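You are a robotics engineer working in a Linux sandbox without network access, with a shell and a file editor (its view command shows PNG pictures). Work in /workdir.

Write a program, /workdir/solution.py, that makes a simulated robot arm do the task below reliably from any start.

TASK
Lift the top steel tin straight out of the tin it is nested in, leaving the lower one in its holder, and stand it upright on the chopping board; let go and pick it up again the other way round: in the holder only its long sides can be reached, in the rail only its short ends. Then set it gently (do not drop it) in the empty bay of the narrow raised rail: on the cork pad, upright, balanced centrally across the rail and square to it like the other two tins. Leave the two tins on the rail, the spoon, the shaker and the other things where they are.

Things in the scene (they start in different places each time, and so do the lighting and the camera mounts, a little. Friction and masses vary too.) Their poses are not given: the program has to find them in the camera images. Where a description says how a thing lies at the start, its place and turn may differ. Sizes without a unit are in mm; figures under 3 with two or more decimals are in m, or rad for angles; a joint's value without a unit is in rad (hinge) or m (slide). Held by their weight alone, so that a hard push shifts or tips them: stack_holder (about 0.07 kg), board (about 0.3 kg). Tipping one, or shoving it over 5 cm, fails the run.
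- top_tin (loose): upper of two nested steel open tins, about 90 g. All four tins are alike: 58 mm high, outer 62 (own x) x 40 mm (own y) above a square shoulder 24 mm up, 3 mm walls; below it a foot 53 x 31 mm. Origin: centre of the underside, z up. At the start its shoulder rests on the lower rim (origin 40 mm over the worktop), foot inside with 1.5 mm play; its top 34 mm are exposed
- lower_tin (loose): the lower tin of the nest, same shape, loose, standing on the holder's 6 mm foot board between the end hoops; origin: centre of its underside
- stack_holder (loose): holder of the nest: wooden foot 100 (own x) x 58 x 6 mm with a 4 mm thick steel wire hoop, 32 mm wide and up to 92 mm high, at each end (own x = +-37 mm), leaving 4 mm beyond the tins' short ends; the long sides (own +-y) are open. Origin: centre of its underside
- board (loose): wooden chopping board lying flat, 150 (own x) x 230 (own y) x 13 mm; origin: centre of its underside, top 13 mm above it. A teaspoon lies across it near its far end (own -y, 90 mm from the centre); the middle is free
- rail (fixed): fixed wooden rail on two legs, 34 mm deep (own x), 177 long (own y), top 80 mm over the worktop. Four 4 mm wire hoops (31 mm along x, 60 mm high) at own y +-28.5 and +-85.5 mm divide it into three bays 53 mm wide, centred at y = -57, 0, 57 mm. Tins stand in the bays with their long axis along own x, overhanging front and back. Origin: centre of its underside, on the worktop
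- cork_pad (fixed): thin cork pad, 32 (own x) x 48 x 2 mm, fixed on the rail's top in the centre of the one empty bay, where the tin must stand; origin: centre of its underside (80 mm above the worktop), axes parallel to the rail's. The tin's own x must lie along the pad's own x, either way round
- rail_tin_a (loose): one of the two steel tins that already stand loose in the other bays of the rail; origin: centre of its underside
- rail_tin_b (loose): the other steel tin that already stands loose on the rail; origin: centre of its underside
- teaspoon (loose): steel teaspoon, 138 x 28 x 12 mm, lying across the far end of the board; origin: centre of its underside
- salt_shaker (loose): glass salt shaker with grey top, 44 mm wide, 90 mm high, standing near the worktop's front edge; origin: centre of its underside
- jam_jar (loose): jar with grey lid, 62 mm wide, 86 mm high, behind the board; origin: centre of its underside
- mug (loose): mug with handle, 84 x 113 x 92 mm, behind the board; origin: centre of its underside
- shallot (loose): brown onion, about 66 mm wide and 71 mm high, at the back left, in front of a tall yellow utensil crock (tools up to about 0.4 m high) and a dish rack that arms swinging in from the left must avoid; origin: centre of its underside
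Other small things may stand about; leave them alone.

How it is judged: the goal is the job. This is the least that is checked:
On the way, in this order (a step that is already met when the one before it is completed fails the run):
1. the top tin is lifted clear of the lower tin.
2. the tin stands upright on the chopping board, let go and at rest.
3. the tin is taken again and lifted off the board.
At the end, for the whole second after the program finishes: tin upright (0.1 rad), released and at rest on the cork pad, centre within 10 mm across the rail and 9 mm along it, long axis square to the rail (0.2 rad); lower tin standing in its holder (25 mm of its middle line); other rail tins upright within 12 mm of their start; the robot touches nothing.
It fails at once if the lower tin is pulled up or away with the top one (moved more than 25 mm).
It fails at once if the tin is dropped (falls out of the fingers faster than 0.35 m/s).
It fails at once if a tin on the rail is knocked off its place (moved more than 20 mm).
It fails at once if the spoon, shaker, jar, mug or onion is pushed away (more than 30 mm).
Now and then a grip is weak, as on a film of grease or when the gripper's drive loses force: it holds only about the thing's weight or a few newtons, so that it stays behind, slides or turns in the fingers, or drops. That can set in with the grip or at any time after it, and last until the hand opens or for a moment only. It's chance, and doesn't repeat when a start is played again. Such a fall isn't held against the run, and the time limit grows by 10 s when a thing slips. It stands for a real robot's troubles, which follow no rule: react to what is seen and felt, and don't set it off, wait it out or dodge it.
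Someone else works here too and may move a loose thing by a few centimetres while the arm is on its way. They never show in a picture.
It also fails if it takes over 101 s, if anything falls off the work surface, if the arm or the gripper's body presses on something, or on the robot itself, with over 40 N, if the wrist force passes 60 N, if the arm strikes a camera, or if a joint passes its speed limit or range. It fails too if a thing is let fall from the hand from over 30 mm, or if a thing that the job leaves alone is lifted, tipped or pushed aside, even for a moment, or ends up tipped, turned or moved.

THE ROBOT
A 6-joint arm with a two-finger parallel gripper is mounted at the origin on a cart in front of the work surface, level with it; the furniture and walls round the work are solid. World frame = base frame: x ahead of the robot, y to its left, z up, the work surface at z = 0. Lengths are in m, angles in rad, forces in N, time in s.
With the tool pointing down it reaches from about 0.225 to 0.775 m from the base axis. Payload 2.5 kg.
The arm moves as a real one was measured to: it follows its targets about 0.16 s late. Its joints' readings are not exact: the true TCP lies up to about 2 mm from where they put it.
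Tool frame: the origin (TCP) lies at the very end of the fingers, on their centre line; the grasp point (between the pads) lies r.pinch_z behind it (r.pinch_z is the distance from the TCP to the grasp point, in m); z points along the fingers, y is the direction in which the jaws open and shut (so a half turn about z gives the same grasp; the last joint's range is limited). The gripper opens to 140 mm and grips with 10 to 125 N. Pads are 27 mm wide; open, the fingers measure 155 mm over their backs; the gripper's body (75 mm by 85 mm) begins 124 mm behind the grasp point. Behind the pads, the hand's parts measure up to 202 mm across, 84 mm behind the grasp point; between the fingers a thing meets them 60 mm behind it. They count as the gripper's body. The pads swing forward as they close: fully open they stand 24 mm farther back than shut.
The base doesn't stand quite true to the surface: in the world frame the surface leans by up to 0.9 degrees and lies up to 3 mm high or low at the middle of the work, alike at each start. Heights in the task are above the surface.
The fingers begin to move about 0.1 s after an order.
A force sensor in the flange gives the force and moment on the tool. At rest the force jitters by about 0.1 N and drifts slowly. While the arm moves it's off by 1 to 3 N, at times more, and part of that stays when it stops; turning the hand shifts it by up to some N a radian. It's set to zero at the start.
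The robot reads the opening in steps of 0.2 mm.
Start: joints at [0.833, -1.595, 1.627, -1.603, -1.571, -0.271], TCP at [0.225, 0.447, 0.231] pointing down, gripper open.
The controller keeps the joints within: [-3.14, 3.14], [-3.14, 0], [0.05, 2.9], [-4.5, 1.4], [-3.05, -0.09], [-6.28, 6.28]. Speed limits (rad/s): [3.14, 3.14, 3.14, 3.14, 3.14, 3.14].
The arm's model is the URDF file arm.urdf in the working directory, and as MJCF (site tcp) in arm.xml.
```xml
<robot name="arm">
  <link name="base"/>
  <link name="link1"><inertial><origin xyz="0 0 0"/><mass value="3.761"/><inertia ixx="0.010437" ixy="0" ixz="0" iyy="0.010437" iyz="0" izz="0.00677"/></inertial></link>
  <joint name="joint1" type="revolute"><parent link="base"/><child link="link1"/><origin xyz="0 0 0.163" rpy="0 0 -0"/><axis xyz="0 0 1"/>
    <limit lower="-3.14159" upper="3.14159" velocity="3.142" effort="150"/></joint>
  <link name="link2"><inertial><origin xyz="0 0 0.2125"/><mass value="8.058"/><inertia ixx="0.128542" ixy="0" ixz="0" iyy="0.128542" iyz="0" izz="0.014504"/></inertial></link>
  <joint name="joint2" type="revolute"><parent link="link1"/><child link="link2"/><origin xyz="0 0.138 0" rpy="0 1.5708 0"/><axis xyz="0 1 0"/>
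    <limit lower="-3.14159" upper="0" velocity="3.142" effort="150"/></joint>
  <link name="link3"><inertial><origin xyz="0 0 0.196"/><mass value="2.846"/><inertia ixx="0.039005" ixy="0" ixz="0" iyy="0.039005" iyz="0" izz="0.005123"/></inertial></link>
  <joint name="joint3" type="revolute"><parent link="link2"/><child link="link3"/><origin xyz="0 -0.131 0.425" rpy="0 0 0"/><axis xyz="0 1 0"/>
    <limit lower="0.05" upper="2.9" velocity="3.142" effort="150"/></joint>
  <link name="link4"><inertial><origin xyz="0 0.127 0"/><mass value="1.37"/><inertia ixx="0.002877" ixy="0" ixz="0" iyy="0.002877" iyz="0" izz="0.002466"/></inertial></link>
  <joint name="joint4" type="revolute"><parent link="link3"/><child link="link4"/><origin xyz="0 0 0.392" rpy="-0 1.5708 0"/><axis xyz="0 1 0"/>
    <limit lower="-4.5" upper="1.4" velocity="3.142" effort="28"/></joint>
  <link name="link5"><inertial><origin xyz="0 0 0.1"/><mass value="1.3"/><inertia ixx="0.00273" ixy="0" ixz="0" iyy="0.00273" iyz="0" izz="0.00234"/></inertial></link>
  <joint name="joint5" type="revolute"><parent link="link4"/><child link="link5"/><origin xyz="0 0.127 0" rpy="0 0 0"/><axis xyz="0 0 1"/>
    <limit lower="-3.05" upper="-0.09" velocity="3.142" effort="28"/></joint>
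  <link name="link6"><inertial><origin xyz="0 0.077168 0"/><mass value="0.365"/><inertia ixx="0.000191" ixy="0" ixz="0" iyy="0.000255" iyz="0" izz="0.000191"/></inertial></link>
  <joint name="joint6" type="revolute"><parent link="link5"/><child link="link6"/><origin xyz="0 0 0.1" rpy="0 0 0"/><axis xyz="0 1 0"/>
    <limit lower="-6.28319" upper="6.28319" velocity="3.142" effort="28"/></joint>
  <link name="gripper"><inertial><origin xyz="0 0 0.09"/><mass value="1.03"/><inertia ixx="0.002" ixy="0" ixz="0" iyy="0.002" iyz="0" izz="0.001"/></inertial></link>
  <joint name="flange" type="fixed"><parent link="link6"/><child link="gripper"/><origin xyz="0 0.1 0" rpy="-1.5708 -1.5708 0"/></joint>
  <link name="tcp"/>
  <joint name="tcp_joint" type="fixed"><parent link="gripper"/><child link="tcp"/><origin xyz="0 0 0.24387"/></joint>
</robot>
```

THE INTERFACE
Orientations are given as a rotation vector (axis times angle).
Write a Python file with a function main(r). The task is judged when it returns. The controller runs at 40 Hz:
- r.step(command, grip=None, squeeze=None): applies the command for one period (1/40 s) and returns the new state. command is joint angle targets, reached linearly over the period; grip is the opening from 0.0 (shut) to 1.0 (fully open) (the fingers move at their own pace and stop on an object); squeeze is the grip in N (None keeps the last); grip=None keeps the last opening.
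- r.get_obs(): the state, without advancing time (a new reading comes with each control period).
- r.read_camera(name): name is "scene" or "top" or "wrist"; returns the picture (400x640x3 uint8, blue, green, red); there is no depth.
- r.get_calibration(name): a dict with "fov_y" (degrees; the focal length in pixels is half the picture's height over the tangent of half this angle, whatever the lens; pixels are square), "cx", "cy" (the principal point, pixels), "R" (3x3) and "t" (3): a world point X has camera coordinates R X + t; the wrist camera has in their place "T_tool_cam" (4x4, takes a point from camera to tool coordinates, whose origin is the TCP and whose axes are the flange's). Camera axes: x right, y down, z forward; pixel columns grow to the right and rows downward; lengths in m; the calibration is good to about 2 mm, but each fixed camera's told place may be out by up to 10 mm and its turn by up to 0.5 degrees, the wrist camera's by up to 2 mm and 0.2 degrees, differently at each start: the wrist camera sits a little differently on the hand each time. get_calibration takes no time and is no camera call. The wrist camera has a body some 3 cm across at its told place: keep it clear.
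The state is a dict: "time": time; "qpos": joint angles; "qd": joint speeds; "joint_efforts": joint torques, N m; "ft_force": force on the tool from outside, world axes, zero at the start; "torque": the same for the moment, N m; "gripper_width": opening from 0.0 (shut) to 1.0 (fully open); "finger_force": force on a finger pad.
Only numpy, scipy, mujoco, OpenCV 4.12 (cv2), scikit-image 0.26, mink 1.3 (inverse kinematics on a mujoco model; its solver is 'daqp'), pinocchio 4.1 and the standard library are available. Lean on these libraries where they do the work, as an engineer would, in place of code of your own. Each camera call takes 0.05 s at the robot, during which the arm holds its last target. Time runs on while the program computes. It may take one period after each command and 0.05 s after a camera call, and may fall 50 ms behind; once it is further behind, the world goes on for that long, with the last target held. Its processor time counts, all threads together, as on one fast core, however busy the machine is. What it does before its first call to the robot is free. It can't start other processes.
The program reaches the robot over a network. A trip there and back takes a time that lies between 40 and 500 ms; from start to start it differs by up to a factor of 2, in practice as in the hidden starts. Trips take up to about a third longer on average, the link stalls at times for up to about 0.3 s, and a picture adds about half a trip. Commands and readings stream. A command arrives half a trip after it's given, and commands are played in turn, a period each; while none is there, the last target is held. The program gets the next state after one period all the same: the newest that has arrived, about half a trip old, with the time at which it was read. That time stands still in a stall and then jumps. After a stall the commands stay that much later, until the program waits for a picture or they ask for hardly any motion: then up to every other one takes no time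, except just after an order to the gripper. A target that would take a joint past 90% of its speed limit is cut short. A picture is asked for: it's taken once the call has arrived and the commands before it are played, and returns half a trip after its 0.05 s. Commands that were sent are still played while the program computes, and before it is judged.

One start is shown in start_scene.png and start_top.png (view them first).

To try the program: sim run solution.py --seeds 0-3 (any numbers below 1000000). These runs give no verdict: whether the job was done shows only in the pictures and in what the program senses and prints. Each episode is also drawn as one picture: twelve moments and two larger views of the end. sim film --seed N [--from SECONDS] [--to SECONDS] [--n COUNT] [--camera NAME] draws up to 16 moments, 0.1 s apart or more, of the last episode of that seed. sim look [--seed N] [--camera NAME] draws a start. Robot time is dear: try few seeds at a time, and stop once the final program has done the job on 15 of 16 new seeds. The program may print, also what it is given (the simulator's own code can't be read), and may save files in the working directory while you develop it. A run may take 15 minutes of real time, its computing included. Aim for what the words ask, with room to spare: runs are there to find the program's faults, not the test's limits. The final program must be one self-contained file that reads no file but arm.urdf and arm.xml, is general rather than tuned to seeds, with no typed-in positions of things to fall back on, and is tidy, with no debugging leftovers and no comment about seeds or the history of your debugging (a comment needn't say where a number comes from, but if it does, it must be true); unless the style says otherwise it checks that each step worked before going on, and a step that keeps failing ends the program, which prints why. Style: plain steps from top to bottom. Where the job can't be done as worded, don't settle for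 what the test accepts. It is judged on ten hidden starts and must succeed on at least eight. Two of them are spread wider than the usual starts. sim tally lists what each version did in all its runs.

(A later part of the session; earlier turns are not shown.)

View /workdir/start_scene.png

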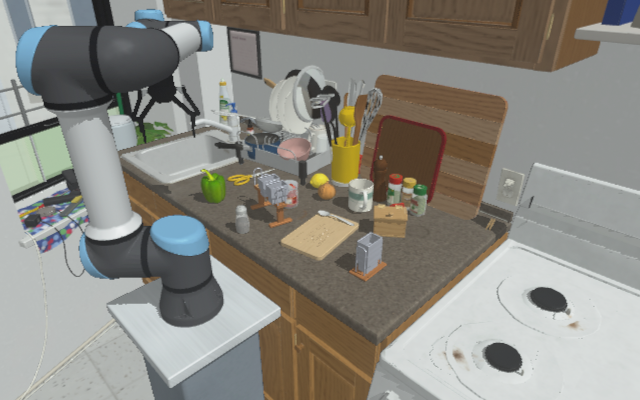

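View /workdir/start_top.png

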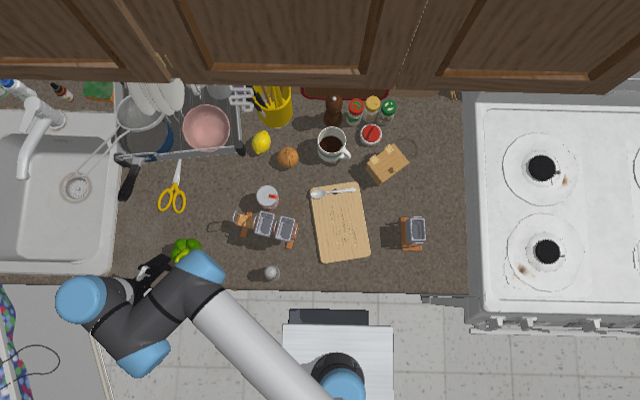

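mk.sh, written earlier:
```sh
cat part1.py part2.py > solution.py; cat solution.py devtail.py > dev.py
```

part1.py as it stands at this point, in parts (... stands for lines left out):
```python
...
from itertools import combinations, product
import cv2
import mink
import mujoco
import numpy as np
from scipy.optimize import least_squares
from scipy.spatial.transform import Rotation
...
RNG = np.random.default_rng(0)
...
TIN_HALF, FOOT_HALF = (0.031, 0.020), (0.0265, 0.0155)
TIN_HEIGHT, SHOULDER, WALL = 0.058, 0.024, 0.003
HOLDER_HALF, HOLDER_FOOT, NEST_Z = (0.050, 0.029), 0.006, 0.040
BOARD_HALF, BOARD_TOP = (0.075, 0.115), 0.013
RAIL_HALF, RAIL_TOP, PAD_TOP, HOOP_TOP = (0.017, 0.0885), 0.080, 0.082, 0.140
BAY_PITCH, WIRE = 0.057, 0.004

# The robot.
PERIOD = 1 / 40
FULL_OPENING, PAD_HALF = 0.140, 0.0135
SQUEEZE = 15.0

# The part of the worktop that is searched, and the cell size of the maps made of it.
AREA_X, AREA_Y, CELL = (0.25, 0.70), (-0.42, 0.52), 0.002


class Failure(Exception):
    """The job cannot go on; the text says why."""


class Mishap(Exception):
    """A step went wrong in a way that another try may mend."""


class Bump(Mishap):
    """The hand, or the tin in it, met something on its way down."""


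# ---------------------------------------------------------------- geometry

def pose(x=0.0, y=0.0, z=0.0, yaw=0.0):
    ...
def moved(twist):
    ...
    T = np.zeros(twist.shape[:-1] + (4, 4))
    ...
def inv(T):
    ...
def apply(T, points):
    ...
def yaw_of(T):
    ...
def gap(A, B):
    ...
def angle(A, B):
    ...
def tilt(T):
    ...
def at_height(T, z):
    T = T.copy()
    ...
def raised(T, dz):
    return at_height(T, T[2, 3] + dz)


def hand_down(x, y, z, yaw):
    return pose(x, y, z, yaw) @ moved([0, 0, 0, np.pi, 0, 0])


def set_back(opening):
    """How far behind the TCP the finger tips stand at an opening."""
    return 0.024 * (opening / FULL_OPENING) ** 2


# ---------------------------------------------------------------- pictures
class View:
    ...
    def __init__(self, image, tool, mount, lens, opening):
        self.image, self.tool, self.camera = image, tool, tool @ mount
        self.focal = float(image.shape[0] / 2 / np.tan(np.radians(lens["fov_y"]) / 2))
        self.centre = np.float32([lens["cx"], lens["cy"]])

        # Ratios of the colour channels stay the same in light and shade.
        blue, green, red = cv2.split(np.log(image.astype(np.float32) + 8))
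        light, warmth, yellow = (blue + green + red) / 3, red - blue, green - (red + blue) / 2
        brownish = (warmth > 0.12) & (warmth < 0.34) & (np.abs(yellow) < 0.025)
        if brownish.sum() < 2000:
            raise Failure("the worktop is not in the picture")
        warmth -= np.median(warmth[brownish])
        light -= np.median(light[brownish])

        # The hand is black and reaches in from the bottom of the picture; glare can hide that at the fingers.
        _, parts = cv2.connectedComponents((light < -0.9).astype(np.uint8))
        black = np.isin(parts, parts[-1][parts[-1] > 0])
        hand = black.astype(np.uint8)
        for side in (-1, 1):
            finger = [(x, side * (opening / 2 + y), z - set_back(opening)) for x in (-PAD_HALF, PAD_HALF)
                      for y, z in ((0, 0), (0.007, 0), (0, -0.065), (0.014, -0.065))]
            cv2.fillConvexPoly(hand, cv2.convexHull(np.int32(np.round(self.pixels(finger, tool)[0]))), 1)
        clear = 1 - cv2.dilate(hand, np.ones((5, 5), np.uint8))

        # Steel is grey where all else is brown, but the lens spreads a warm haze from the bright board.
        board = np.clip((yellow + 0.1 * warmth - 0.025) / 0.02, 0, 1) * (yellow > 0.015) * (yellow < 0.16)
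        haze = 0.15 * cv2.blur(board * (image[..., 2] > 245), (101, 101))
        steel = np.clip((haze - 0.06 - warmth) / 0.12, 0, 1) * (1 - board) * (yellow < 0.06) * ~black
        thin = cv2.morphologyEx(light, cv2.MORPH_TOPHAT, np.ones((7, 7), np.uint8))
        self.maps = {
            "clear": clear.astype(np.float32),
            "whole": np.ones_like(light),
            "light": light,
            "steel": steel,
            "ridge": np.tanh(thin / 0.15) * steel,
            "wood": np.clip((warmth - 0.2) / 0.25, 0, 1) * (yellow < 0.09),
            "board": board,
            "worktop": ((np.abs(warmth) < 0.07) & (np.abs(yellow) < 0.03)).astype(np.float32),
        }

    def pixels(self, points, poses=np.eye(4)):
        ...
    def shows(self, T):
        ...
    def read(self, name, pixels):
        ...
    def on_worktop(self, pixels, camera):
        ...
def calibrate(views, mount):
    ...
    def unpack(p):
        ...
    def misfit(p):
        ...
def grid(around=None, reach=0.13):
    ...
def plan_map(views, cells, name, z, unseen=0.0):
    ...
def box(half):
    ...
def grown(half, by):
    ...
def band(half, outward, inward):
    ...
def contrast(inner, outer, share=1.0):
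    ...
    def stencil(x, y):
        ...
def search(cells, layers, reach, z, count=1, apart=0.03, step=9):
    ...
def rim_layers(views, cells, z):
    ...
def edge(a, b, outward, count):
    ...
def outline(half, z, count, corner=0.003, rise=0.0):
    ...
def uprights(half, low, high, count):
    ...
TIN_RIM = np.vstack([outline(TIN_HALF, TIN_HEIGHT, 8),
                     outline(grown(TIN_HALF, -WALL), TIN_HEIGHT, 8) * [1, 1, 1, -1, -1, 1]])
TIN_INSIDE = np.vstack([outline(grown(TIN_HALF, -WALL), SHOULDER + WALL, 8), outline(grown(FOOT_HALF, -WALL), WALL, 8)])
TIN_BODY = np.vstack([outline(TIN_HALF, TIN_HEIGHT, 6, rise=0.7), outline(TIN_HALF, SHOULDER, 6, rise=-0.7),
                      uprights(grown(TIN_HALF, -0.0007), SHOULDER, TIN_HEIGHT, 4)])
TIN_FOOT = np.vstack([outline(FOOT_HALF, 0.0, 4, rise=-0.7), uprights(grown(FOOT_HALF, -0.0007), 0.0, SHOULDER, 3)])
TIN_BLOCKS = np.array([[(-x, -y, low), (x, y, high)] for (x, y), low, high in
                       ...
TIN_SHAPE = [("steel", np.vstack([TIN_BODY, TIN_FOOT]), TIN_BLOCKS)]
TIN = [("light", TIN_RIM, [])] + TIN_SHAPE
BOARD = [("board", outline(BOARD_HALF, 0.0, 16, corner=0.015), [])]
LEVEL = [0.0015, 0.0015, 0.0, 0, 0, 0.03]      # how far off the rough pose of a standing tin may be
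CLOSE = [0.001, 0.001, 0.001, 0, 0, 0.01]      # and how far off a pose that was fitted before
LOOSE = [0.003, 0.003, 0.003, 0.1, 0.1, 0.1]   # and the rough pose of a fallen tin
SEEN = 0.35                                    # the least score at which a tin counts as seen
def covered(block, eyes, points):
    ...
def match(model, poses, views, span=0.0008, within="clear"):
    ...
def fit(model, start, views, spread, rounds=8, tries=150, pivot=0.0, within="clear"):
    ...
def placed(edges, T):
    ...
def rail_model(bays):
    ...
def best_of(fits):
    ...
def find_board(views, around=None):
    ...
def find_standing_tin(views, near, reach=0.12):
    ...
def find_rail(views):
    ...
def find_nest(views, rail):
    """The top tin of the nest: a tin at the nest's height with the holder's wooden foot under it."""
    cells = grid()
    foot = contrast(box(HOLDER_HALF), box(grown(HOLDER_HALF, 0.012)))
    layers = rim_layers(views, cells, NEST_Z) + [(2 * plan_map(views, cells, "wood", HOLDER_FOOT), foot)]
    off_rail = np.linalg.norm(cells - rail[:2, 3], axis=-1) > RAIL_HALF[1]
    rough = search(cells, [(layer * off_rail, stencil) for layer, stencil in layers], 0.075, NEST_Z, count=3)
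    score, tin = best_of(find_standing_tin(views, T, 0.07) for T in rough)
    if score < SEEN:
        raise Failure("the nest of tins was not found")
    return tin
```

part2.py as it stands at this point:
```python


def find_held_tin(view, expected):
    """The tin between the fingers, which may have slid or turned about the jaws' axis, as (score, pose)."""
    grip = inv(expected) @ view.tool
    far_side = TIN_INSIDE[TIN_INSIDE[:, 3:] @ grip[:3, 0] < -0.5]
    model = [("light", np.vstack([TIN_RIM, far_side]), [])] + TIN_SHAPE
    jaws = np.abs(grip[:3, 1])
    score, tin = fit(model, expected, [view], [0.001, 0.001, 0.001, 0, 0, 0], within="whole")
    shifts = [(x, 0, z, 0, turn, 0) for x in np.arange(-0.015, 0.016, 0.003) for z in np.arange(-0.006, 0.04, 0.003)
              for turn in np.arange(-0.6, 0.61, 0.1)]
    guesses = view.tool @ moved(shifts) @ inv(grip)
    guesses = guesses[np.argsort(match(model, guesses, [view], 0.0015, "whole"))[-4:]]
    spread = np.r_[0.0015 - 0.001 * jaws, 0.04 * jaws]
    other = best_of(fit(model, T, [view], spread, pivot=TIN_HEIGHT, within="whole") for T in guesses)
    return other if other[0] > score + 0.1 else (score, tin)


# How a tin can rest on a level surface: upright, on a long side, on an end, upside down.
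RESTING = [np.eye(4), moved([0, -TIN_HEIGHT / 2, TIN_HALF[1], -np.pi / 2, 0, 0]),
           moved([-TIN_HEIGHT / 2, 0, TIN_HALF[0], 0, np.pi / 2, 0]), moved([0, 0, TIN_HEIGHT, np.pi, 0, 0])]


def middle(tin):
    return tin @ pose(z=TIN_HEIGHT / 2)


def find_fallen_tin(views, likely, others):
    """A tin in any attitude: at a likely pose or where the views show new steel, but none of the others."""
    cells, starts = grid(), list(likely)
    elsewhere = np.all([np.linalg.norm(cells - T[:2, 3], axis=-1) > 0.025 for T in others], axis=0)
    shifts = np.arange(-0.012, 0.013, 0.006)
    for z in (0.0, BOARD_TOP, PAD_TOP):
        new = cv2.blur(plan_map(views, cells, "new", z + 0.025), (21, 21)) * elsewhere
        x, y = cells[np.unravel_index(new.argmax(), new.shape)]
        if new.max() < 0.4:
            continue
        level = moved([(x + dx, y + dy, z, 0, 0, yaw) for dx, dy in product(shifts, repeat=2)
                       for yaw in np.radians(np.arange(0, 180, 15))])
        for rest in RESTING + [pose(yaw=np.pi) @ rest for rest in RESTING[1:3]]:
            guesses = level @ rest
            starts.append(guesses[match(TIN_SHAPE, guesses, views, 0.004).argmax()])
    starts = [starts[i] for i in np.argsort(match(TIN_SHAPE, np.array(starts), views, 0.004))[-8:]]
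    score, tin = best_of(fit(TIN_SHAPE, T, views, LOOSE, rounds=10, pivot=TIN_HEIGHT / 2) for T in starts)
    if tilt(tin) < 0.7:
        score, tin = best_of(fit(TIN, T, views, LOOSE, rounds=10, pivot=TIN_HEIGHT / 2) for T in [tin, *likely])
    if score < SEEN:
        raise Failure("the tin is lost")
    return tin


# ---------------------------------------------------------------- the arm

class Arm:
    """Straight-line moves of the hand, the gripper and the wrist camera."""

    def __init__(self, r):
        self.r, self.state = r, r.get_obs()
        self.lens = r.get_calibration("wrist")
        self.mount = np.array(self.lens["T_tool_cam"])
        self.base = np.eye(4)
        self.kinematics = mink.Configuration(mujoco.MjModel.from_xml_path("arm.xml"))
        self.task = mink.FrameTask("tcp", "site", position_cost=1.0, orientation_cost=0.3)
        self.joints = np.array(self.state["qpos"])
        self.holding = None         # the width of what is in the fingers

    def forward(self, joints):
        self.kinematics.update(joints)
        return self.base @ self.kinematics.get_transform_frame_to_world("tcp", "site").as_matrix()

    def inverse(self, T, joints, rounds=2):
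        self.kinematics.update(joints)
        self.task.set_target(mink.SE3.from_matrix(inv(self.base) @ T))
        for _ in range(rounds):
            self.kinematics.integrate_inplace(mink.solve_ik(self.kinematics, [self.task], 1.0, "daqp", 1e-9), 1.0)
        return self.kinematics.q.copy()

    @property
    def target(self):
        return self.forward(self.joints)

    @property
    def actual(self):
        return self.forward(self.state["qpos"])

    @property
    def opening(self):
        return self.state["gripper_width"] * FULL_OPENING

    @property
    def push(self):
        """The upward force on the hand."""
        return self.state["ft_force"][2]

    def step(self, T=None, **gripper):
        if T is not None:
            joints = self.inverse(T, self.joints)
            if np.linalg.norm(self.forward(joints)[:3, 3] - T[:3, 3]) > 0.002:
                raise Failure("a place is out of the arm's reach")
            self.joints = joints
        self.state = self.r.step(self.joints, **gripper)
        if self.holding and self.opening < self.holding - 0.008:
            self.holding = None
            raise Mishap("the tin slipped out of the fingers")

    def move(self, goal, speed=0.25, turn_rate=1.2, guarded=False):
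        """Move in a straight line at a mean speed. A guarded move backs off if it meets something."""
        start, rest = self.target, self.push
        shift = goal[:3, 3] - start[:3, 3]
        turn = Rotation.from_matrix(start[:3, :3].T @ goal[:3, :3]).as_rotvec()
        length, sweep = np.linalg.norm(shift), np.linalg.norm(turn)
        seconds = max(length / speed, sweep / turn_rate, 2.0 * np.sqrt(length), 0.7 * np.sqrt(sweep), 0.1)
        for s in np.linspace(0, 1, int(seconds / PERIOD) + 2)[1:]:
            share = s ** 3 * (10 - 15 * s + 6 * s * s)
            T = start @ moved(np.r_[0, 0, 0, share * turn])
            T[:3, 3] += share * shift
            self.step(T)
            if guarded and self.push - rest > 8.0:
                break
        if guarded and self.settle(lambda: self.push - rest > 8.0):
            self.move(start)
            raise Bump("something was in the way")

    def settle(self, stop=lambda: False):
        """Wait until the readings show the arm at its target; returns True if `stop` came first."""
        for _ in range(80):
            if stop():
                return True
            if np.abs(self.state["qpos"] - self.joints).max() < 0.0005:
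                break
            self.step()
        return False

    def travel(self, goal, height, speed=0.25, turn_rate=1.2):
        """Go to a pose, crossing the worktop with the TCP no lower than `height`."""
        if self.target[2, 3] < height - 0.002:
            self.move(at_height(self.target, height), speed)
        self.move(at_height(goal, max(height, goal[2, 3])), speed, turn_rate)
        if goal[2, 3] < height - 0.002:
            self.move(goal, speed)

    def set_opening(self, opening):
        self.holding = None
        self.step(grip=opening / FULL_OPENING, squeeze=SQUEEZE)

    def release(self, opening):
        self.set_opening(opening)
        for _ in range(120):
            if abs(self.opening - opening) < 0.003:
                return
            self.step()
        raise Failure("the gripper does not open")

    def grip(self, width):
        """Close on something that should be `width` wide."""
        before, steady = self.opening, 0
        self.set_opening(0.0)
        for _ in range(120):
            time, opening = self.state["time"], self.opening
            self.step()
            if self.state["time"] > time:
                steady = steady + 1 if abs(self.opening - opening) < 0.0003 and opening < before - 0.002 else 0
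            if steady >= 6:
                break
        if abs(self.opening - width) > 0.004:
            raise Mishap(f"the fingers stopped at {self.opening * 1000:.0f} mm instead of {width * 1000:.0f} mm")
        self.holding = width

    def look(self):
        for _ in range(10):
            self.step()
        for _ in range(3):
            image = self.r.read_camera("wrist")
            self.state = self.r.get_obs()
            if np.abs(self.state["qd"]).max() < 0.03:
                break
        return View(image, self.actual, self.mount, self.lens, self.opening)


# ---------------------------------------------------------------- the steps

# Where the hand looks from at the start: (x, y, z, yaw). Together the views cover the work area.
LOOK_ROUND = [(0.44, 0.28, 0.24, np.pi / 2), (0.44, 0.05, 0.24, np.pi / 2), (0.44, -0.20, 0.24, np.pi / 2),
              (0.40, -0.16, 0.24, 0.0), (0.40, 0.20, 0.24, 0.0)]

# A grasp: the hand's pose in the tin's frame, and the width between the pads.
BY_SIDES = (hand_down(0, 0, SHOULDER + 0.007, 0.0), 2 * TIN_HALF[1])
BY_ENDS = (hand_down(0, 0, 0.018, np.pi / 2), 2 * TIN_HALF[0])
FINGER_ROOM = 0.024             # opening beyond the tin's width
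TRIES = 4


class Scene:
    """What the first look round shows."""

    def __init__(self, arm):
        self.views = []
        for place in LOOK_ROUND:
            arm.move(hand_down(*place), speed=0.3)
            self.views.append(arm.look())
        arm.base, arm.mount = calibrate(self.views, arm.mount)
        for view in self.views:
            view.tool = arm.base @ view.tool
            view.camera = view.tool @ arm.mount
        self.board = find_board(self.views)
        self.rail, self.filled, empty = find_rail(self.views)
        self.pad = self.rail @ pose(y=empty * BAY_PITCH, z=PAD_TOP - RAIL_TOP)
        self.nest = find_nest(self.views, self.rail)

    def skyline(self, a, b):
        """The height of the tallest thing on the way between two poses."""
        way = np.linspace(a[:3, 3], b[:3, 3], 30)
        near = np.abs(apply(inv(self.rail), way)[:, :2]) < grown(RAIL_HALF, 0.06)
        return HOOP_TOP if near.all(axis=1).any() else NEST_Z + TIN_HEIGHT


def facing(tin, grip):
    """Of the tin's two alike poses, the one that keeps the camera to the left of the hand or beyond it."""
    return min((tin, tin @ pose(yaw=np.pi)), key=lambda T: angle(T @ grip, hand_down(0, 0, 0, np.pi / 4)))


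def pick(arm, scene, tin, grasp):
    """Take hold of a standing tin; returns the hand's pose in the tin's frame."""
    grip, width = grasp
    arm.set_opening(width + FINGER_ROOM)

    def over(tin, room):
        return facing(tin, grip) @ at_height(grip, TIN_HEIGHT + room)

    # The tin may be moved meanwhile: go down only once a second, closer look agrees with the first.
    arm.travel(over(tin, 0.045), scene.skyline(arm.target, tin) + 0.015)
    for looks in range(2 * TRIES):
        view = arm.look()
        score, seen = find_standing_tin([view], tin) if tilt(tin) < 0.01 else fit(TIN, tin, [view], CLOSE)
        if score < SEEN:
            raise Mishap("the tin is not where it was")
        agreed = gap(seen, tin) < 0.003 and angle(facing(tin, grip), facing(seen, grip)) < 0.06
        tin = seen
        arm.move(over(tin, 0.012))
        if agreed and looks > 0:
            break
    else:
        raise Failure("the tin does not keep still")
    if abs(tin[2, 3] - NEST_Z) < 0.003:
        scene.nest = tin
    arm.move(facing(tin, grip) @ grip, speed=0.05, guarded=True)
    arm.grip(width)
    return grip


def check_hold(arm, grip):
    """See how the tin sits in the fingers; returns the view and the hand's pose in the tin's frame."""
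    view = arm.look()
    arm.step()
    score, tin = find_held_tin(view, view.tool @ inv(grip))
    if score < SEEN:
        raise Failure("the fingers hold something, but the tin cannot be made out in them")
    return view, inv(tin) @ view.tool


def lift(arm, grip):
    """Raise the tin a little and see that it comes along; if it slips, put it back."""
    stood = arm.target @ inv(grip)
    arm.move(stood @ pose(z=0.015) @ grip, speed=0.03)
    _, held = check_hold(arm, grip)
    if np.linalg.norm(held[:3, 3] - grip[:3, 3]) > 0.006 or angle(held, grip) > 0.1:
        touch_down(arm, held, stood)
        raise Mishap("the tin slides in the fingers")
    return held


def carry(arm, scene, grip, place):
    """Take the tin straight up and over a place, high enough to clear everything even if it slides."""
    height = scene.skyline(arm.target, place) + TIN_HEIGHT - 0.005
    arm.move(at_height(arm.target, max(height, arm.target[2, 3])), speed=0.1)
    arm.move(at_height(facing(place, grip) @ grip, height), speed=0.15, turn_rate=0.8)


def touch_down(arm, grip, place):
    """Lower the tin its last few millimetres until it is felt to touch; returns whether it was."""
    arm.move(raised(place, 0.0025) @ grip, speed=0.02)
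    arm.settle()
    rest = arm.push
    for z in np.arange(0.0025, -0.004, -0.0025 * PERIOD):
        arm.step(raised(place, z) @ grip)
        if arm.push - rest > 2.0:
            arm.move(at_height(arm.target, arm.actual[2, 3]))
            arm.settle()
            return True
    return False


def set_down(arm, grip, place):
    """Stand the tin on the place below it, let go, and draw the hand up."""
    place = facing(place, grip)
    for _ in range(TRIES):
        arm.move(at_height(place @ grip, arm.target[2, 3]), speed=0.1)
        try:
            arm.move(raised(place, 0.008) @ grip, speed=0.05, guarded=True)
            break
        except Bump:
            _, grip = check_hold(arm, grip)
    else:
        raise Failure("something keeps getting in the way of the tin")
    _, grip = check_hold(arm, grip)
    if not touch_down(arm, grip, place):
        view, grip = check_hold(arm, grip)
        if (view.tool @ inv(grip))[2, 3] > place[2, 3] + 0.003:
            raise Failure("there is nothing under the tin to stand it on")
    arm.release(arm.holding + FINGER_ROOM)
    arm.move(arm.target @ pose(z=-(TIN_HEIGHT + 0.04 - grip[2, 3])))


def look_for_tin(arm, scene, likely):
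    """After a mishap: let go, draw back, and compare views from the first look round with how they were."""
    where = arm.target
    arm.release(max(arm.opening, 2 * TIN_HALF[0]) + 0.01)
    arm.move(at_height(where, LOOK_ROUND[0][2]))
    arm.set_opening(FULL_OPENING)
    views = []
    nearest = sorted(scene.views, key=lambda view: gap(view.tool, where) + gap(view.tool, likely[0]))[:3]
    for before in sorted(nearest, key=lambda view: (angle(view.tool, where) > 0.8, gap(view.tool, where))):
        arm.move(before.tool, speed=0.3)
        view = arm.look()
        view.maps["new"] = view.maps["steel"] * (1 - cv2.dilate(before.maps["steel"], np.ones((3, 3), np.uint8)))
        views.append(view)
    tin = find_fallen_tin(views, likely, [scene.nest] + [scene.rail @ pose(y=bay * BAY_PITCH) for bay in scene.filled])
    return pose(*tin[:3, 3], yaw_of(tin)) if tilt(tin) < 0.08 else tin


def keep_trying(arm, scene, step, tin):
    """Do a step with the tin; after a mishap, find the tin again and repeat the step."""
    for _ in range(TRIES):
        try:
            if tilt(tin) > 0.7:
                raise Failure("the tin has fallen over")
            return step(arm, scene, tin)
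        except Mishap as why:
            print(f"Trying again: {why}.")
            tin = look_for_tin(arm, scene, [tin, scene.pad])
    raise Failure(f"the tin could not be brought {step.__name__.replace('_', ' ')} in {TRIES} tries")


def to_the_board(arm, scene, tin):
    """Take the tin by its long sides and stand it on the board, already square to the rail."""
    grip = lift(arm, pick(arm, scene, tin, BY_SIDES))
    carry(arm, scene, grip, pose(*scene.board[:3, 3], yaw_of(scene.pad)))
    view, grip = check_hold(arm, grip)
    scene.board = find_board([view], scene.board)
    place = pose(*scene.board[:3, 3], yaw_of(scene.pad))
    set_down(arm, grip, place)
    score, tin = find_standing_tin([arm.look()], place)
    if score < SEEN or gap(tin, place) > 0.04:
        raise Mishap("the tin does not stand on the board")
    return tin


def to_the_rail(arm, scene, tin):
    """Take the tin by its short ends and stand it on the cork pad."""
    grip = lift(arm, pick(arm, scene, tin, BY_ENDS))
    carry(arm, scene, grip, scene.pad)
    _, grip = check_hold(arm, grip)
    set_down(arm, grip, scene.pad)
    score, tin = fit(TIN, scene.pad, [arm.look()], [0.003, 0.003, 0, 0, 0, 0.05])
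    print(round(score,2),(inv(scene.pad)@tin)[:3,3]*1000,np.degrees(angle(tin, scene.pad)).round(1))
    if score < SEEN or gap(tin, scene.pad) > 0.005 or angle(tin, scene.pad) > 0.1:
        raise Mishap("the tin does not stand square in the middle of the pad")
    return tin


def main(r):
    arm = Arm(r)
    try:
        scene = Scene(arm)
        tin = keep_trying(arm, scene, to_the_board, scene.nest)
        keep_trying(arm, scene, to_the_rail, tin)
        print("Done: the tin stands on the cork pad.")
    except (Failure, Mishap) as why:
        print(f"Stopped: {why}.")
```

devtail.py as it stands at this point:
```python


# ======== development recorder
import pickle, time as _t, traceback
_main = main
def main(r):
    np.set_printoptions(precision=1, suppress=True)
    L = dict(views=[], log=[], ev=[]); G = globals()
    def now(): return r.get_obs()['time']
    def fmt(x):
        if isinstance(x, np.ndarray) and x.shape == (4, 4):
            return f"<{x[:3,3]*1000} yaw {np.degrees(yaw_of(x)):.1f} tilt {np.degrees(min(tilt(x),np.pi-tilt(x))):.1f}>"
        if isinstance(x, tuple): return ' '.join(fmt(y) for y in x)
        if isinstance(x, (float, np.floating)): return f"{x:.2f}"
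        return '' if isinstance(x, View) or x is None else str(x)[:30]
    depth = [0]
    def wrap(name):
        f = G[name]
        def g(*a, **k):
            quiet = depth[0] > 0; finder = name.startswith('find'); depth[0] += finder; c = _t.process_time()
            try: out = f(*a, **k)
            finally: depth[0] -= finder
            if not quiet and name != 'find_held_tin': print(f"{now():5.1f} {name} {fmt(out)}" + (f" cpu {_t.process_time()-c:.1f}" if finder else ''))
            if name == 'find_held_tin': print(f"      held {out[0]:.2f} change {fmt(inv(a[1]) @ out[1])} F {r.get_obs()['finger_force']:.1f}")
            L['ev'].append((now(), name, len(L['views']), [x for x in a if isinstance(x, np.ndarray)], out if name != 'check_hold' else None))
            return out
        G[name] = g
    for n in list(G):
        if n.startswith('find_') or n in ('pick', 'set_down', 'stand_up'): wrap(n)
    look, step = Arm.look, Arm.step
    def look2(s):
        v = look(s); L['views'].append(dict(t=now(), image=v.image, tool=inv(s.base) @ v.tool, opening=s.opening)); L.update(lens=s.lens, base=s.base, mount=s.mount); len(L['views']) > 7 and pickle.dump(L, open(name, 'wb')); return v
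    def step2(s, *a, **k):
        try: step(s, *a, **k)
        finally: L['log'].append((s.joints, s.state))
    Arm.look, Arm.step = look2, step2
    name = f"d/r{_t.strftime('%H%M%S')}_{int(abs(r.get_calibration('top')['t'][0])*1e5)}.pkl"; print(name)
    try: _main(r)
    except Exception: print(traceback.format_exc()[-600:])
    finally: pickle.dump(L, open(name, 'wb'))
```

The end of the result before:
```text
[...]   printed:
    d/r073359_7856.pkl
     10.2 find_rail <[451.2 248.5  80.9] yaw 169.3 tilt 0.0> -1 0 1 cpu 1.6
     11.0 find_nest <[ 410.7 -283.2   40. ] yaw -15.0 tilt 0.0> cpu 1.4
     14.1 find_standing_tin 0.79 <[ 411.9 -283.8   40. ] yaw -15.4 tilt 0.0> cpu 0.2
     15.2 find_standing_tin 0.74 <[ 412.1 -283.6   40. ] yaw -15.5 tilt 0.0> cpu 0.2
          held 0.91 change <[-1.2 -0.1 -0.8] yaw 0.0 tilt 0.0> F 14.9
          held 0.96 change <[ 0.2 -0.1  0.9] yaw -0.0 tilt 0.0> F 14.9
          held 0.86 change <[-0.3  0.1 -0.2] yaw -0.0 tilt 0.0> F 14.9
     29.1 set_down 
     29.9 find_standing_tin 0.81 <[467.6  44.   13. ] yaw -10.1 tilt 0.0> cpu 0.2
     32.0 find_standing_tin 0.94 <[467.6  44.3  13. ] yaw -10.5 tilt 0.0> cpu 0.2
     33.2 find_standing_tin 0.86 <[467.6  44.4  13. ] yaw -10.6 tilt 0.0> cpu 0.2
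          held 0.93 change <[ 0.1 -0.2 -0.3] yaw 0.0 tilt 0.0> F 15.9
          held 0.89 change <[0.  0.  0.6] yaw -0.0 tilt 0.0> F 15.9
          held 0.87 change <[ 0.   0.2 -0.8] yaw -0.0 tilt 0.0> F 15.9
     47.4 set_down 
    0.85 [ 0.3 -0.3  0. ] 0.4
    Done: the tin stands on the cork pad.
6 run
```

```bash
cd /workdir; python - <<'E'
s=open('part1.py').read()
s=s.replace('''class Bump(Mishap):''','''class Lost(Mishap):
    """The tin is not where it should be, and has to be looked for."""


class Bump(Mishap):''')
s=s.replace('''def set_back(opening):''','''def plumb(hand, z):
    """The hand at height z, turned about the jaws' axis until it points down."""
    return hand_down(*hand[:2, 3], z, yaw_of(hand))


def set_back(opening):''')
s=s.replace('''    score, tin = best_of(find_standing_tin(views, T, 0.07) for T in rough)
    if score < SEEN:
        raise Failure("the nest of tins was not found")
    return tin
''','''    for group in [views] + [[view] for view in reversed(views)]:      # singly if it was moved between views
        score, tin = best_of(find_standing_tin(group, T, 0.07) for T in rough)
        if score > SEEN:
            return tin
    raise Failure("the nest of tins was not found")
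''')
open('part1.py','w').write(s)

s=open('part2.py').read()
a=s.index('def find_held');b=s.index('# How a tin can rest')
s=s[:a]+'''def find_held_tin(view, expected, unsure):
    """The tin between the fingers, as (score, pose).

    It is taken to be as expected, but for a small shift along its `unsure` axes, unless a pose
    that is slid or turned about the jaws' axis matches clearly better.
    """
    grip, eye = inv(expected) @ view.tool, (inv(expected) @ view.camera)[:2, 3]
    far_side = TIN_INSIDE[TIN_INSIDE[:, 3:5] @ eye < -0.7 * np.linalg.norm(eye)]
    model = [("light", np.vstack([TIN_RIM, far_side]), [])] + TIN_SHAPE
    kept = fit(model, expected, [view], [0.001 * (axis in unsure) for axis in "xyz"] + [0, 0, 0], within="whole")
    guesses = view.tool @ moved([(x, 0, z, 0, turn, 0) for x, z, turn in product(
        np.arange(-0.015, 0.016, 0.003), np.arange(-0.006, 0.04, 0.003), np.arange(-0.6, 0.61, 0.1))]) @ inv(grip)
    guesses = guesses[np.argsort(match(model, guesses, [view], 0.0015, "whole"))[-4:]]
    jaws = np.abs(grip[:3, 1])
    spread = np.r_[0.0015 - 0.001 * jaws, 0.04 * jaws]
    slipped = best_of(fit(model, T, [view], spread, pivot=TIN_HEIGHT, within="whole") for T in guesses)
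    return slipped if slipped[0] > kept[0] + 0.12 else kept


'''+s[b:]
s=s.replace('''def middle(tin):
    return tin @ pose(z=TIN_HEIGHT / 2)


''','')
s=s.replace('''# ---------------------------------------------------------------- the arm
''','''def obstruction(views, hand, opening):
    """The share of the hand's surface that no view shows to be in free space, with bare worktop or board behind."""
    finger = [(x, side * (opening / 2 + y - 0.3 * z), z) for side in (-1, 1) for x in (-PAD_HALF, 0, PAD_HALF)
              for y in (0.002, 0.008) for z in np.arange(0, -0.11, -0.01)]
    body = [(0.05 * np.cos(a), 0.06 * np.sin(a), z) for a in np.arange(0, 6.2, 0.4) for z in np.arange(-0.13, -0.39, -0.015)]
    points = apply(hand, np.array(finger + body))
    free = (points[:, 2] > HOOP_TOP + 0.01) | (points[:, 0] < AREA_X[0])
    for view in views:
        free |= view.read("bare", view.pixels(points))[0] > 0.8
    return 1 - free.mean()


# ---------------------------------------------------------------- the arm
''')
s=s.replace('raise Mishap("the tin slipped out','raise Lost("the tin slipped out')
s=s.replace('''        length, sweep = ''','''        if abs(self.joints[5] + turn[2]) > 5.0:       # spin the long way round rather than wind up the last joint
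            turn -= 2 * np.pi * turn / np.linalg.norm(turn)
        length, sweep = ''')
s=s.replace('''        self.holding = width

''','''        if self.grip_is_weak:
            raise Mishap("the grip is weak")
        self.holding = width

''').replace('''    def step(self, T=None''','''    @property
    def grip_is_weak(self):
        return self.state["finger_force"] < SQUEEZE / 2

    def step(self, T=None''')
a=s.index('def pick(')
s=s[:a]+'''def pick(arm, scene, tin, grasp):
    """Take hold of a standing tin; returns the hand's pose in the tin's frame."""
    grip, width = grasp
    arm.set_opening(width + FINGER_ROOM)

    def over(tin, room):
        return facing(tin, grip) @ at_height(grip, TIN_HEIGHT + room)

    # The tin may be moved meanwhile: go down only once a second, closer look agrees with the first.
    arm.travel(over(tin, 0.045), scene.skyline(arm.target, tin) + 0.015)
    for looks in range(2 * TRIES):
        view = arm.look()
        score, seen = find_standing_tin([view], tin) if tilt(tin) < LEANING else fit(TIN, tin, [view], CLOSE)
        if score < SEEN:
            raise Lost("the tin is not where it was")
        agreed = gap(seen, tin) < 0.003 and angle(facing(tin, grip), facing(seen, grip)) < 0.06
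        tin = seen
        arm.move(over(tin, 0.012))
        if agreed and looks > 0:
            break
    else:
        raise Failure("the tin does not keep still")
    if abs(tin[2, 3] - NEST_Z) < 0.004:
        scene.nest = tin
    arm.move(facing(tin, grip) @ grip, speed=0.05, guarded=True)
    arm.grip(width)
    return grip


def check_hold(arm, grip, unsure="z"):
    """See how the tin sits in the fingers; returns the view and the hand's pose in the tin's frame."""
    view = arm.look()
    arm.check_width()
    score, tin = find_held_tin(view, view.tool @ inv(grip), unsure)
    if score < SEEN:
        raise Failure("the fingers hold something, but the tin cannot be made out in them")
    return view, inv(tin) @ view.tool


def lift(arm, grip):
    """Raise the tin a little along its own axis and see that it comes along; if not, put it back."""
    stood = arm.target @ inv(grip)
    arm.move(stood @ pose(z=0.015) @ grip, speed=0.03)
    _, held = check_hold(arm, grip, unsure="xy")
    if np.linalg.norm(held[:3, 3] - grip[:3, 3]) > 0.006 or angle(held, grip) > 0.1 or arm.grip_is_weak:
        touch_down(arm, held, stood)
        raise Mishap("the tin is not held firmly")
    return held


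def carry(arm, scene, grip, place):
    """Take the tin straight up and over a place, high enough to clear everything even if it slides."""
    height = scene.skyline(arm.target, place) + TIN_HEIGHT - 0.005
    arm.move(at_height(arm.target, max(height, arm.target[2, 3])), speed=0.1)
    arm.move(at_height(place @ grip, height), speed=0.15, turn_rate=0.8)


def touch_down(arm, grip, place):
    """Lower the tin its last millimetres, ever more slowly, until it is felt to touch; returns whether it was."""
    z = (arm.target @ inv(grip))[2, 3] - place[2, 3]
    arm.move(raised(place, z) @ grip, speed=0.02)
    rest = arm.push
    while z > -0.004:
        z -= PERIOD * max(0.0025, 1.5 * z)
        arm.step(raised(place, z) @ grip)
        if arm.push - rest > 2.5:
            break
    if not arm.settle(lambda: arm.push - rest > 2.5):
        return False
    arm.move(at_height(arm.target, arm.actual[2, 3]))
    arm.settle()
    return True


def set_down(arm, grip, place):
    """Stand the tin on the place below it, let go, and draw the hand back."""
    for _ in range(TRIES):
        arm.move(at_height(place @ grip, arm.target[2, 3]), speed=0.1)
        try:
            arm.move(raised(place, 0.008) @ grip, speed=0.05, guarded=True)
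            break
        except Bump:
            _, grip = check_hold(arm, grip)
    else:
        raise Failure("something keeps getting in the way of the tin")
    _, grip = check_hold(arm, grip)
    if not touch_down(arm, grip, place):
        view, grip = check_hold(arm, grip)
        if (view.tool @ inv(grip))[2, 3] > place[2, 3] + 0.003:
            raise Failure("there is nothing under the tin to stand it on")
    let_go(arm)


def let_go(arm):
    """Open the fingers and draw them back past the tin's rim."""
    if arm.closed_on:
        arm.release(arm.closed_on + FINGER_ROOM)
    arm.move(arm.target @ pose(z=-0.075))


def to_the_board(arm, scene, tin):
    """Take the tin by its long sides and stand it on the board, already square to the rail."""
    grasp = next((grasp for grasp in (BY_SIDES, BY_ENDS) if scene.has_room(tin, grasp)), None)
    if grasp is None:
        raise Failure("there is no room for the fingers where the tin has fallen")
    grip = lift(arm, pick(arm, scene, tin, grasp))
    place = facing(pose(*scene.board[:3, 3], yaw_of(scene.pad)), grip)
    carry(arm, scene, grip, place)
    view, grip = check_hold(arm, grip)
    scene.board = find_board([view], scene.board)
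    place[:3, 3] = scene.board[:3, 3]
    set_down(arm, grip, place)
    score, tin = find_standing_tin([arm.look()], place)
    if score < SEEN:
        raise Lost("the tin does not stand on the board")
    return tin


def to_the_rail(arm, scene, tin):
    """Take the tin by its short ends and stand it on the cork pad."""
    if not scene.has_room(tin, BY_ENDS):
        tin = to_the_board(arm, scene, tin)
    grip = lift(arm, pick(arm, scene, tin, BY_ENDS))
    place = facing(scene.pad, grip)
    carry(arm, scene, grip, place)
    _, grip = check_hold(arm, grip)
    set_down(arm, grip, place)
    score, tin = fit(TIN, place, [arm.look()], [0.003, 0.003, 0, 0, 0, 0.05])
    if score < SEEN or gap(tin, place) > 0.005 or angle(tin, place) > 0.1:
        raise Lost("the tin does not stand square in the middle of the pad")
    return tin


# ---------------------------------------------------------------- when the tin has slipped

def look_for_tin(arm, scene, last_seen):
    """Repeat the nearest views of the first look round, and find the tin where they have changed."""
    where = arm.target
    arm.move(plumb(where, LOOK_ROUND[0][2]))
    arm.set_opening(FULL_OPENING)
    todo = sorted(scene.views, key=lambda view: gap(view.camera, where))[:3]
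    scene.new_views = []
    while todo:
        before = min(todo, key=lambda view: gap(view.tool, arm.target) + 0.25 * angle(view.tool, arm.target))
        todo.remove(before)
        arm.move(before.tool, speed=0.3)
        view = arm.look()
        view.maps["new"] = view.maps["steel"] * (1 - cv2.dilate(before.maps["steel"], np.ones((3, 3), np.uint8)))
        scene.new_views.append(view)
    likely = [scene.pad] + [find_standing_tin(scene.new_views, T)[1] for T in (last_seen, scene.nest)]
    others = [scene.nest] + [scene.rail @ pose(y=bay * BAY_PITCH) for bay in scene.filled]
    tin = find_fallen_tin(scene.new_views, likely, others)
    return pose(*tin[:3, 3], yaw_of(tin)) if tilt(tin) < LEANING else tin


def plan_stand_up(scene, tin):
    """A slanting grasp of a lying tin, and a pose on the board, that both leave the hand room."""
    across = np.abs(tin[2, :2]).argmin()          # the jaws close along the tin's level axis
    width = 2 * TIN_HALF[across]
    up = np.eye(3)[1 - across] * np.sign(tin[2, 1 - across])

    def cost(hand):
        wrist = (hand @ pose(z=-WRIST))[:2, 3]
        if np.linalg.norm(wrist) < 0.27 or wrist[0] > 0.62:       # too near the base, or the things at the back
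            return np.inf
        return obstruction(scene.views + scene.new_views, hand, width + FINGER_ROOM)

    plans = []
    for slant in np.radians([50, 60, 70]):
        along = -np.sin(slant) * up - [0, 0, np.cos(slant)]
        camera_side = [0, 0, np.sin(slant)] - np.cos(slant) * up
        grip = pose(*([0, 0, (SHOULDER + TIN_HEIGHT) / 2] + 0.008 * along))
        grip[:3, :3] = np.c_[camera_side, np.cross(along, camera_side), along]
        places = [pose(*scene.board[:3, 3], yaw) for yaw in np.radians(np.arange(0, 360, 10))]
        costs = np.array([cost(place @ grip) for place in places])
        costs = np.maximum(costs, 0.5 * np.maximum(np.roll(costs, 1), np.roll(costs, -1)))
        plans.append((max(cost(tin @ grip), costs.min()), grip, width, places[costs.argmin()]))
    worst, *plan = min(plans, key=lambda plan: plan[0])
    if worst > CRAMPED:
        raise Failure("the tin has fallen over where the hand has no room to stand it up")
    return plan


def stand_up(arm, scene, tin):
    """Take a lying tin at a slant, swing the hand over to the other slant, and stand the tin on the board."""
    if tilt(tin) > 2.2:
        raise Failure("the tin has landed upside down")
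    grip, width, place = plan_stand_up(scene, tin)
    back, height = pose(z=-0.06), 0.2
    arm.set_opening(width + FINGER_ROOM)
    arm.move(plumb(tin @ grip @ back, height), turn_rate=1.4)
    arm.move(tin @ grip @ back)
    score, tin = fit(TIN_SHAPE, tin, scene.new_views + [arm.look()], np.array(LOOSE) / 3, pivot=TIN_HEIGHT / 2)
    if score < SEEN:
        raise Lost("the tin is not where it lay")
    arm.move(tin @ grip, speed=0.05, guarded=True)
    arm.grip(width)
    arm.move(raised(arm.target, 0.05), speed=0.1)
    arm.move(plumb(arm.target, height), speed=0.15)
    arm.move(plumb(place @ grip, height), speed=0.15, turn_rate=1.4)
    arm.move(raised(place, 0.04) @ grip, speed=0.15)
    _, grip = check_hold(arm, grip, unsure="xyz")
    set_down(arm, grip, place)
    arm.move(plumb(arm.target, 0.15))
    return place


def keep_trying(arm, scene, step, tin):
    """Do a step with the tin; after a mishap, let go, find the tin again if need be, and repeat the step."""
    for _ in range(TRIES):
        try:
            if tilt(tin) > FALLEN:
                tin = stand_up(arm, scene, tin)
            return step(arm, scene, tin)
        except Mishap as why:
            print(f"Trying again: {why}.")
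            let_go(arm)
            if isinstance(why, Lost) or tilt(tin) > FALLEN:
                tin = look_for_tin(arm, scene, tin)
    raise Failure(f"the tin could not be brought {step.__name__.replace('_', ' ')} in {TRIES} tries")


def main(r):
    arm = Arm(r)
    try:
        scene = Scene(arm)
        tin = keep_trying(arm, scene, to_the_board, scene.nest)
        keep_trying(arm, scene, to_the_rail, tin)
        print("Done: the tin stands on the cork pad.")
    except Failure as why:
        print(f"Stopped: {why}.")
'''
s=s.replace('''        self.state = self.r.step(self.joints, **gripper)
        if self.holding and self.opening < self.holding - 0.008:
            self.holding = None
''','''        self.state = self.r.step(self.joints, **gripper)
        self.check_width()

    def check_width(self):
        if self.holding and self.opening < self.closed_on - 0.008:
            self.holding = False
''').replace('''        self.holding = None         # the width of what is in the fingers
''','''        self.closed_on = None       # the width of what the fingers were last told to close on
        self.holding = False
''').replace('''        self.holding = None
        self.step(grip''','''        self.closed_on, self.holding = None, False
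        self.step(grip''').replace('''        self.set_opening(0.0)
''','''        self.set_opening(0.0)
        self.closed_on = width
''').replace("        self.holding = width\n","        self.holding = True\n")
s=s.replace("TRIES = 4\n","""LEANING = 0.08                  # a tin tilted by less than this stands level
CRAMPED = 0.01                  # the most obstruction at which the hand still goes to a place
TRIES = 4
""").replace("if tilt(tin) < 0.7:","if tilt(tin) < FALLEN:")
s=s.replace("        self.views = []\n","        self.views, self.new_views = [], []\n")
s=s.replace('''

def facing(''','''
    def has_room(self, tin, grasp):
        """Whether the fingers fit round a standing tin; only in doubt if it fell somewhere unplanned."""
        grip, width = grasp
        if gap(tin, self.nest) < 0.02:
            return grasp is BY_SIDES
        if tin[2, 3] > BOARD_TOP + 0.01 or gap(tin, self.board) < 0.03:
            return True
        return obstruction(self.views + self.new_views, tin @ grip, width + FINGER_ROOM) <= CRAMPED


def facing(''')
s=s.replace("# How a tin can rest","FALLEN = 0.7        # a tin tilted by more than this has fallen over\n\n# How a tin can rest")
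open('part2.py','w').write(s)
s=open('part1.py').read()
s=s.replace("SQUEEZE = 15.0","WRIST = 0.344                   # from the TCP back to the wrist's middle\nSQUEEZE = 15.0")
s=s.replace('''        thin = cv2''','''        worktop = ((np.abs(warmth) < 0.07) & (np.abs(yellow) < 0.03)).astype(np.float32)
        thin = cv2''').replace('''            "worktop": ((np.abs(warmth) < 0.07) & (np.abs(yellow) < 0.03)).astype(np.float32),
''','''            "worktop": worktop,
            "bare": cv2.blur(np.maximum(worktop, board) * clear, (5, 5)),
''')
open('part1.py','w').write(s)
s=open('devtail.py').read()
s=s.replace("'stand_up')","'stand_up', 'to_the_rail', 'look_for_tin')").replace("L['ev'].append","L['ev'].append")
s=s.replace("    try: _main(r)","    if 'tamper' in G: tamper(r)\n    try: _main(r)")
open('devtail.py','w').write(s)
E
sh mk.sh
cat > tamper_drop.py <<'E'

def tamper(r):
    """Test only: open the fingers once, part of the way through a carry."""
    G=globals(); carry0=G['carry']; n=[0]
    key=int(abs(r.get_calibration('top')['t'][0])*1e5)
    which,frac=PLAN.get(key,(1,.5))
    def carry(arm,scene,grip,place):
        n[0]+=1
        if n[0]!=which: return carry0(arm,scene,grip,place)
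        start=arm.target; step=arm.step; done=[0]
        def s(T=None,**k):
            if not done[0] and gap(arm.target,start)>frac*gap(start,place):
                done[0]=1; print('DROP',r.get_obs()['time'],arm.target[:3,3]*1000); k=dict(grip=(arm.closed_on+.006)/.14)
            elif 0<done[0]<10:
                done[0]+=1
                if done[0]==10: k=dict(grip=0.)
            step(T,**k)
        arm.step=s
        try: carry0(arm,scene,grip,place)
        finally: del arm.step
    G['carry']=carry
PLAN={10163:(1,.45),9428:(2,.5),9253:(2,.25),6202:(1,.8)}
E
cat dev.py tamper_drop.py > devdrop.py; sim run devdrop.py --seeds 2,4 | grep -v -e drawn | cut -c1-150
```

```text
seed 2: ran (80.09 s, 7.44 s of it while the program computed)
  peaks (forces smoothed over 0.04 s; joint_speed as a share of its limit): {'wrist_N': 11.01, 'joint_speed': 0.8}
  printed:
    d/r073831_10163.pkl
      9.2 find_board <[467.2   1.9  13. ] yaw 80.8 tilt 0.0> cpu 0.4
     10.2 find_rail <[484.4 299.2  80.7] yaw 168.6 tilt 0.0> -1 1 0 cpu 1.6
     11.5 find_nest <[ 478.9 -162.6   40. ] yaw -14.0 tilt 0.0> cpu 1.5
     14.1 find_standing_tin 0.78 <[ 479.3 -162.8   40. ] yaw -13.9 tilt 0.0> cpu 0.2
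     15.2 find_standing_tin 0.77 <[ 479.5 -162.6   40. ] yaw -14.3 tilt 0.0> cpu 0.2
     17.1 pick <[ 0.  0. 31.] yaw 0.0 tilt 0.0>
          held 0.92 change <[-0.3 -0.4  0. ] yaw 0.0 tilt 0.0> F 14.9
    DROP 19.6167 [473.8 -83.6 151. ]
    Trying again: the tin slipped out of the fingers.
     26.9 find_standing_tin 0.18 <[ 472.3 -159.5   40. ] yaw -14.8 tilt 0.0> cpu 0.4
     27.1 find_standing_tin 0.18 <[ 472.3 -159.5   40. ] yaw -14.9 tilt 0.0> cpu 0.4
     27.6 find_fallen_tin <[472.5 -28.   32. ] yaw -4.4 tilt 89.5> cpu 0.9
     27.6 look_for_tin <[472.5 -28.   32. ] yaw -4.4 tilt 89.5>
          held 0.90 change <[ 0.5  0.  -0.8] yaw -0.0 tilt 0.0> F 16.7
          held 0.84 change <[ 0.   0.  -0.4] yaw -0.0 tilt 0.0> F 16.7
     42.1 set_down 
     42.9 stand_up <[467.2   1.9  13. ] yaw -160.0 tilt 0.0>
     45.0 find_standing_tin 0.79 <[467.    3.2  13. ] yaw 19.9 tilt 0.0> cpu 0.3
     46.2 find_standing_tin 0.68 <[467.1   3.3  13. ] yaw 19.9 tilt 0.0> cpu 0.3
     48.2 pick <[ 0.  0. 31.] yaw 0.0 tilt 0.0>
          held 0.77 change <[ 0.4 -0.4  0. ] yaw -0.0 tilt 0.0> F 14.8
          held 0.94 change <[0.  0.  1.3] yaw -0.0 tilt 0.0> F 14.8
     52.0 find_board <[466.7   1.   13. ] yaw 80.6 tilt 0.0> cpu 0.2
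          held 0.91 change <[-0.   0.  -0.4] yaw 0.0 tilt 0.0> F 14.8
     58.5 set_down 
     59.4 find_standing_tin 0.82 <[466.    1.1  13. ] yaw -11.8 tilt 0.0> cpu 0.3
     61.6 find_standing_tin 0.83 <[466.3   1.7  13. ] yaw -11.9 tilt 0.0> cpu 0.3
     62.8 find_standing_tin 0.87 <[466.5   2.   13. ] yaw -11.9 tilt 0.0> cpu 0.3
     65.0 pick <[ 0.  0. 18.] yaw 90.0 tilt 0.0>
          held 0.86 change <[ 0.5 -0.3  0. ] yaw -0.0 tilt 0.0> F 15.7
          held 0.74 change <[ 0.  -0.  -1.2] yaw 0.0 tilt 0.0> F 15.7
          held 0.76 change <[-0.   0.   0.1] yaw -0.0 tilt 0.0> F 15.7
     77.9 set_down 
     78.6 to_the_rail <[484.1 299.6  82.7] yaw -11.6 tilt 0.0>
    Done: the tin stands on the cork pad.
seed 4: ran (44.61 s, 5.2 s of it while the program computed)
  peaks (forces smoothed over 0.04 s; joint_speed as a share of its limit): {'wrist_N': 9.06, 'joint_speed': 0.68}
  printed:
    d/r073831_9428.pkl
      9.1 find_board <[477.4  89.3  13. ] yaw -88.6 tilt 0.0> cpu 0.4
     10.4 find_rail <[ 448.2 -193.9   79.9] yaw -9.3 tilt 0.0> 0 1 -1 cpu 1.8
     11.0 find_nest <[506.1 299.4  40. ] yaw -19.8 tilt 0.0> cpu 1.0
     12.5 find_standing_tin 0.80 <[506.5 299.6  40. ] yaw -19.6 tilt 0.0> cpu 0.2
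     13.6 find_standing_tin 0.78 <[506.2 299.3  40. ] yaw -18.7 tilt 0.0> cpu 0.2
     15.5 pick <[ 0.  0. 31.] yaw 0.0 tilt 0.0>
          held 0.82 change <[-0.3  0.  -0. ] yaw -0.0 tilt 0.0> F 15.0
          held 0.82 change <[-0.   0.   0.1] yaw 0.0 tilt 0.0> F 15.0
     19.6 find_board <[476.9  88.8  13. ] yaw -88.6 tilt 0.0> cpu 0.3
          held 0.72 change <[ 0.   0.  -0.1] yaw 0.0 tilt 0.0> F 15.0
     26.3 set_down 
     27.1 find_standing_tin 0.63 <[476.6  89.   13. ] yaw -10.2 tilt 0.0> cpu 0.3
     29.1 find_standing_tin 0.62 <[476.3  89.1  13. ] yaw -9.9 tilt 0.0> cpu 0.3
     30.2 find_standing_tin 0.61 <[476.8  89.4  13. ] yaw -11.3 tilt 0.0> cpu 0.3
     32.3 pick <[ 0.  0. 18.] yaw 90.0 tilt 0.0>
          held 0.83 change <[ 0.2 -0.4  0. ] yaw -0.0 tilt 0.0> F 15.9
    DROP 36.0667 [457.4 -83.7 193. ]
    Trying again: the tin slipped out of the fingers.
     42.7 find_standing_tin -0.26 <[544.  120.9  13. ] yaw -87.4 tilt 0.0> cpu 0.3
     42.7 find_standing_tin 0.00 <[506.2 299.3  40. ] yaw -18.7 tilt 0.0> cpu 0.0
    Stopped: the tin is lost.
2 run
```

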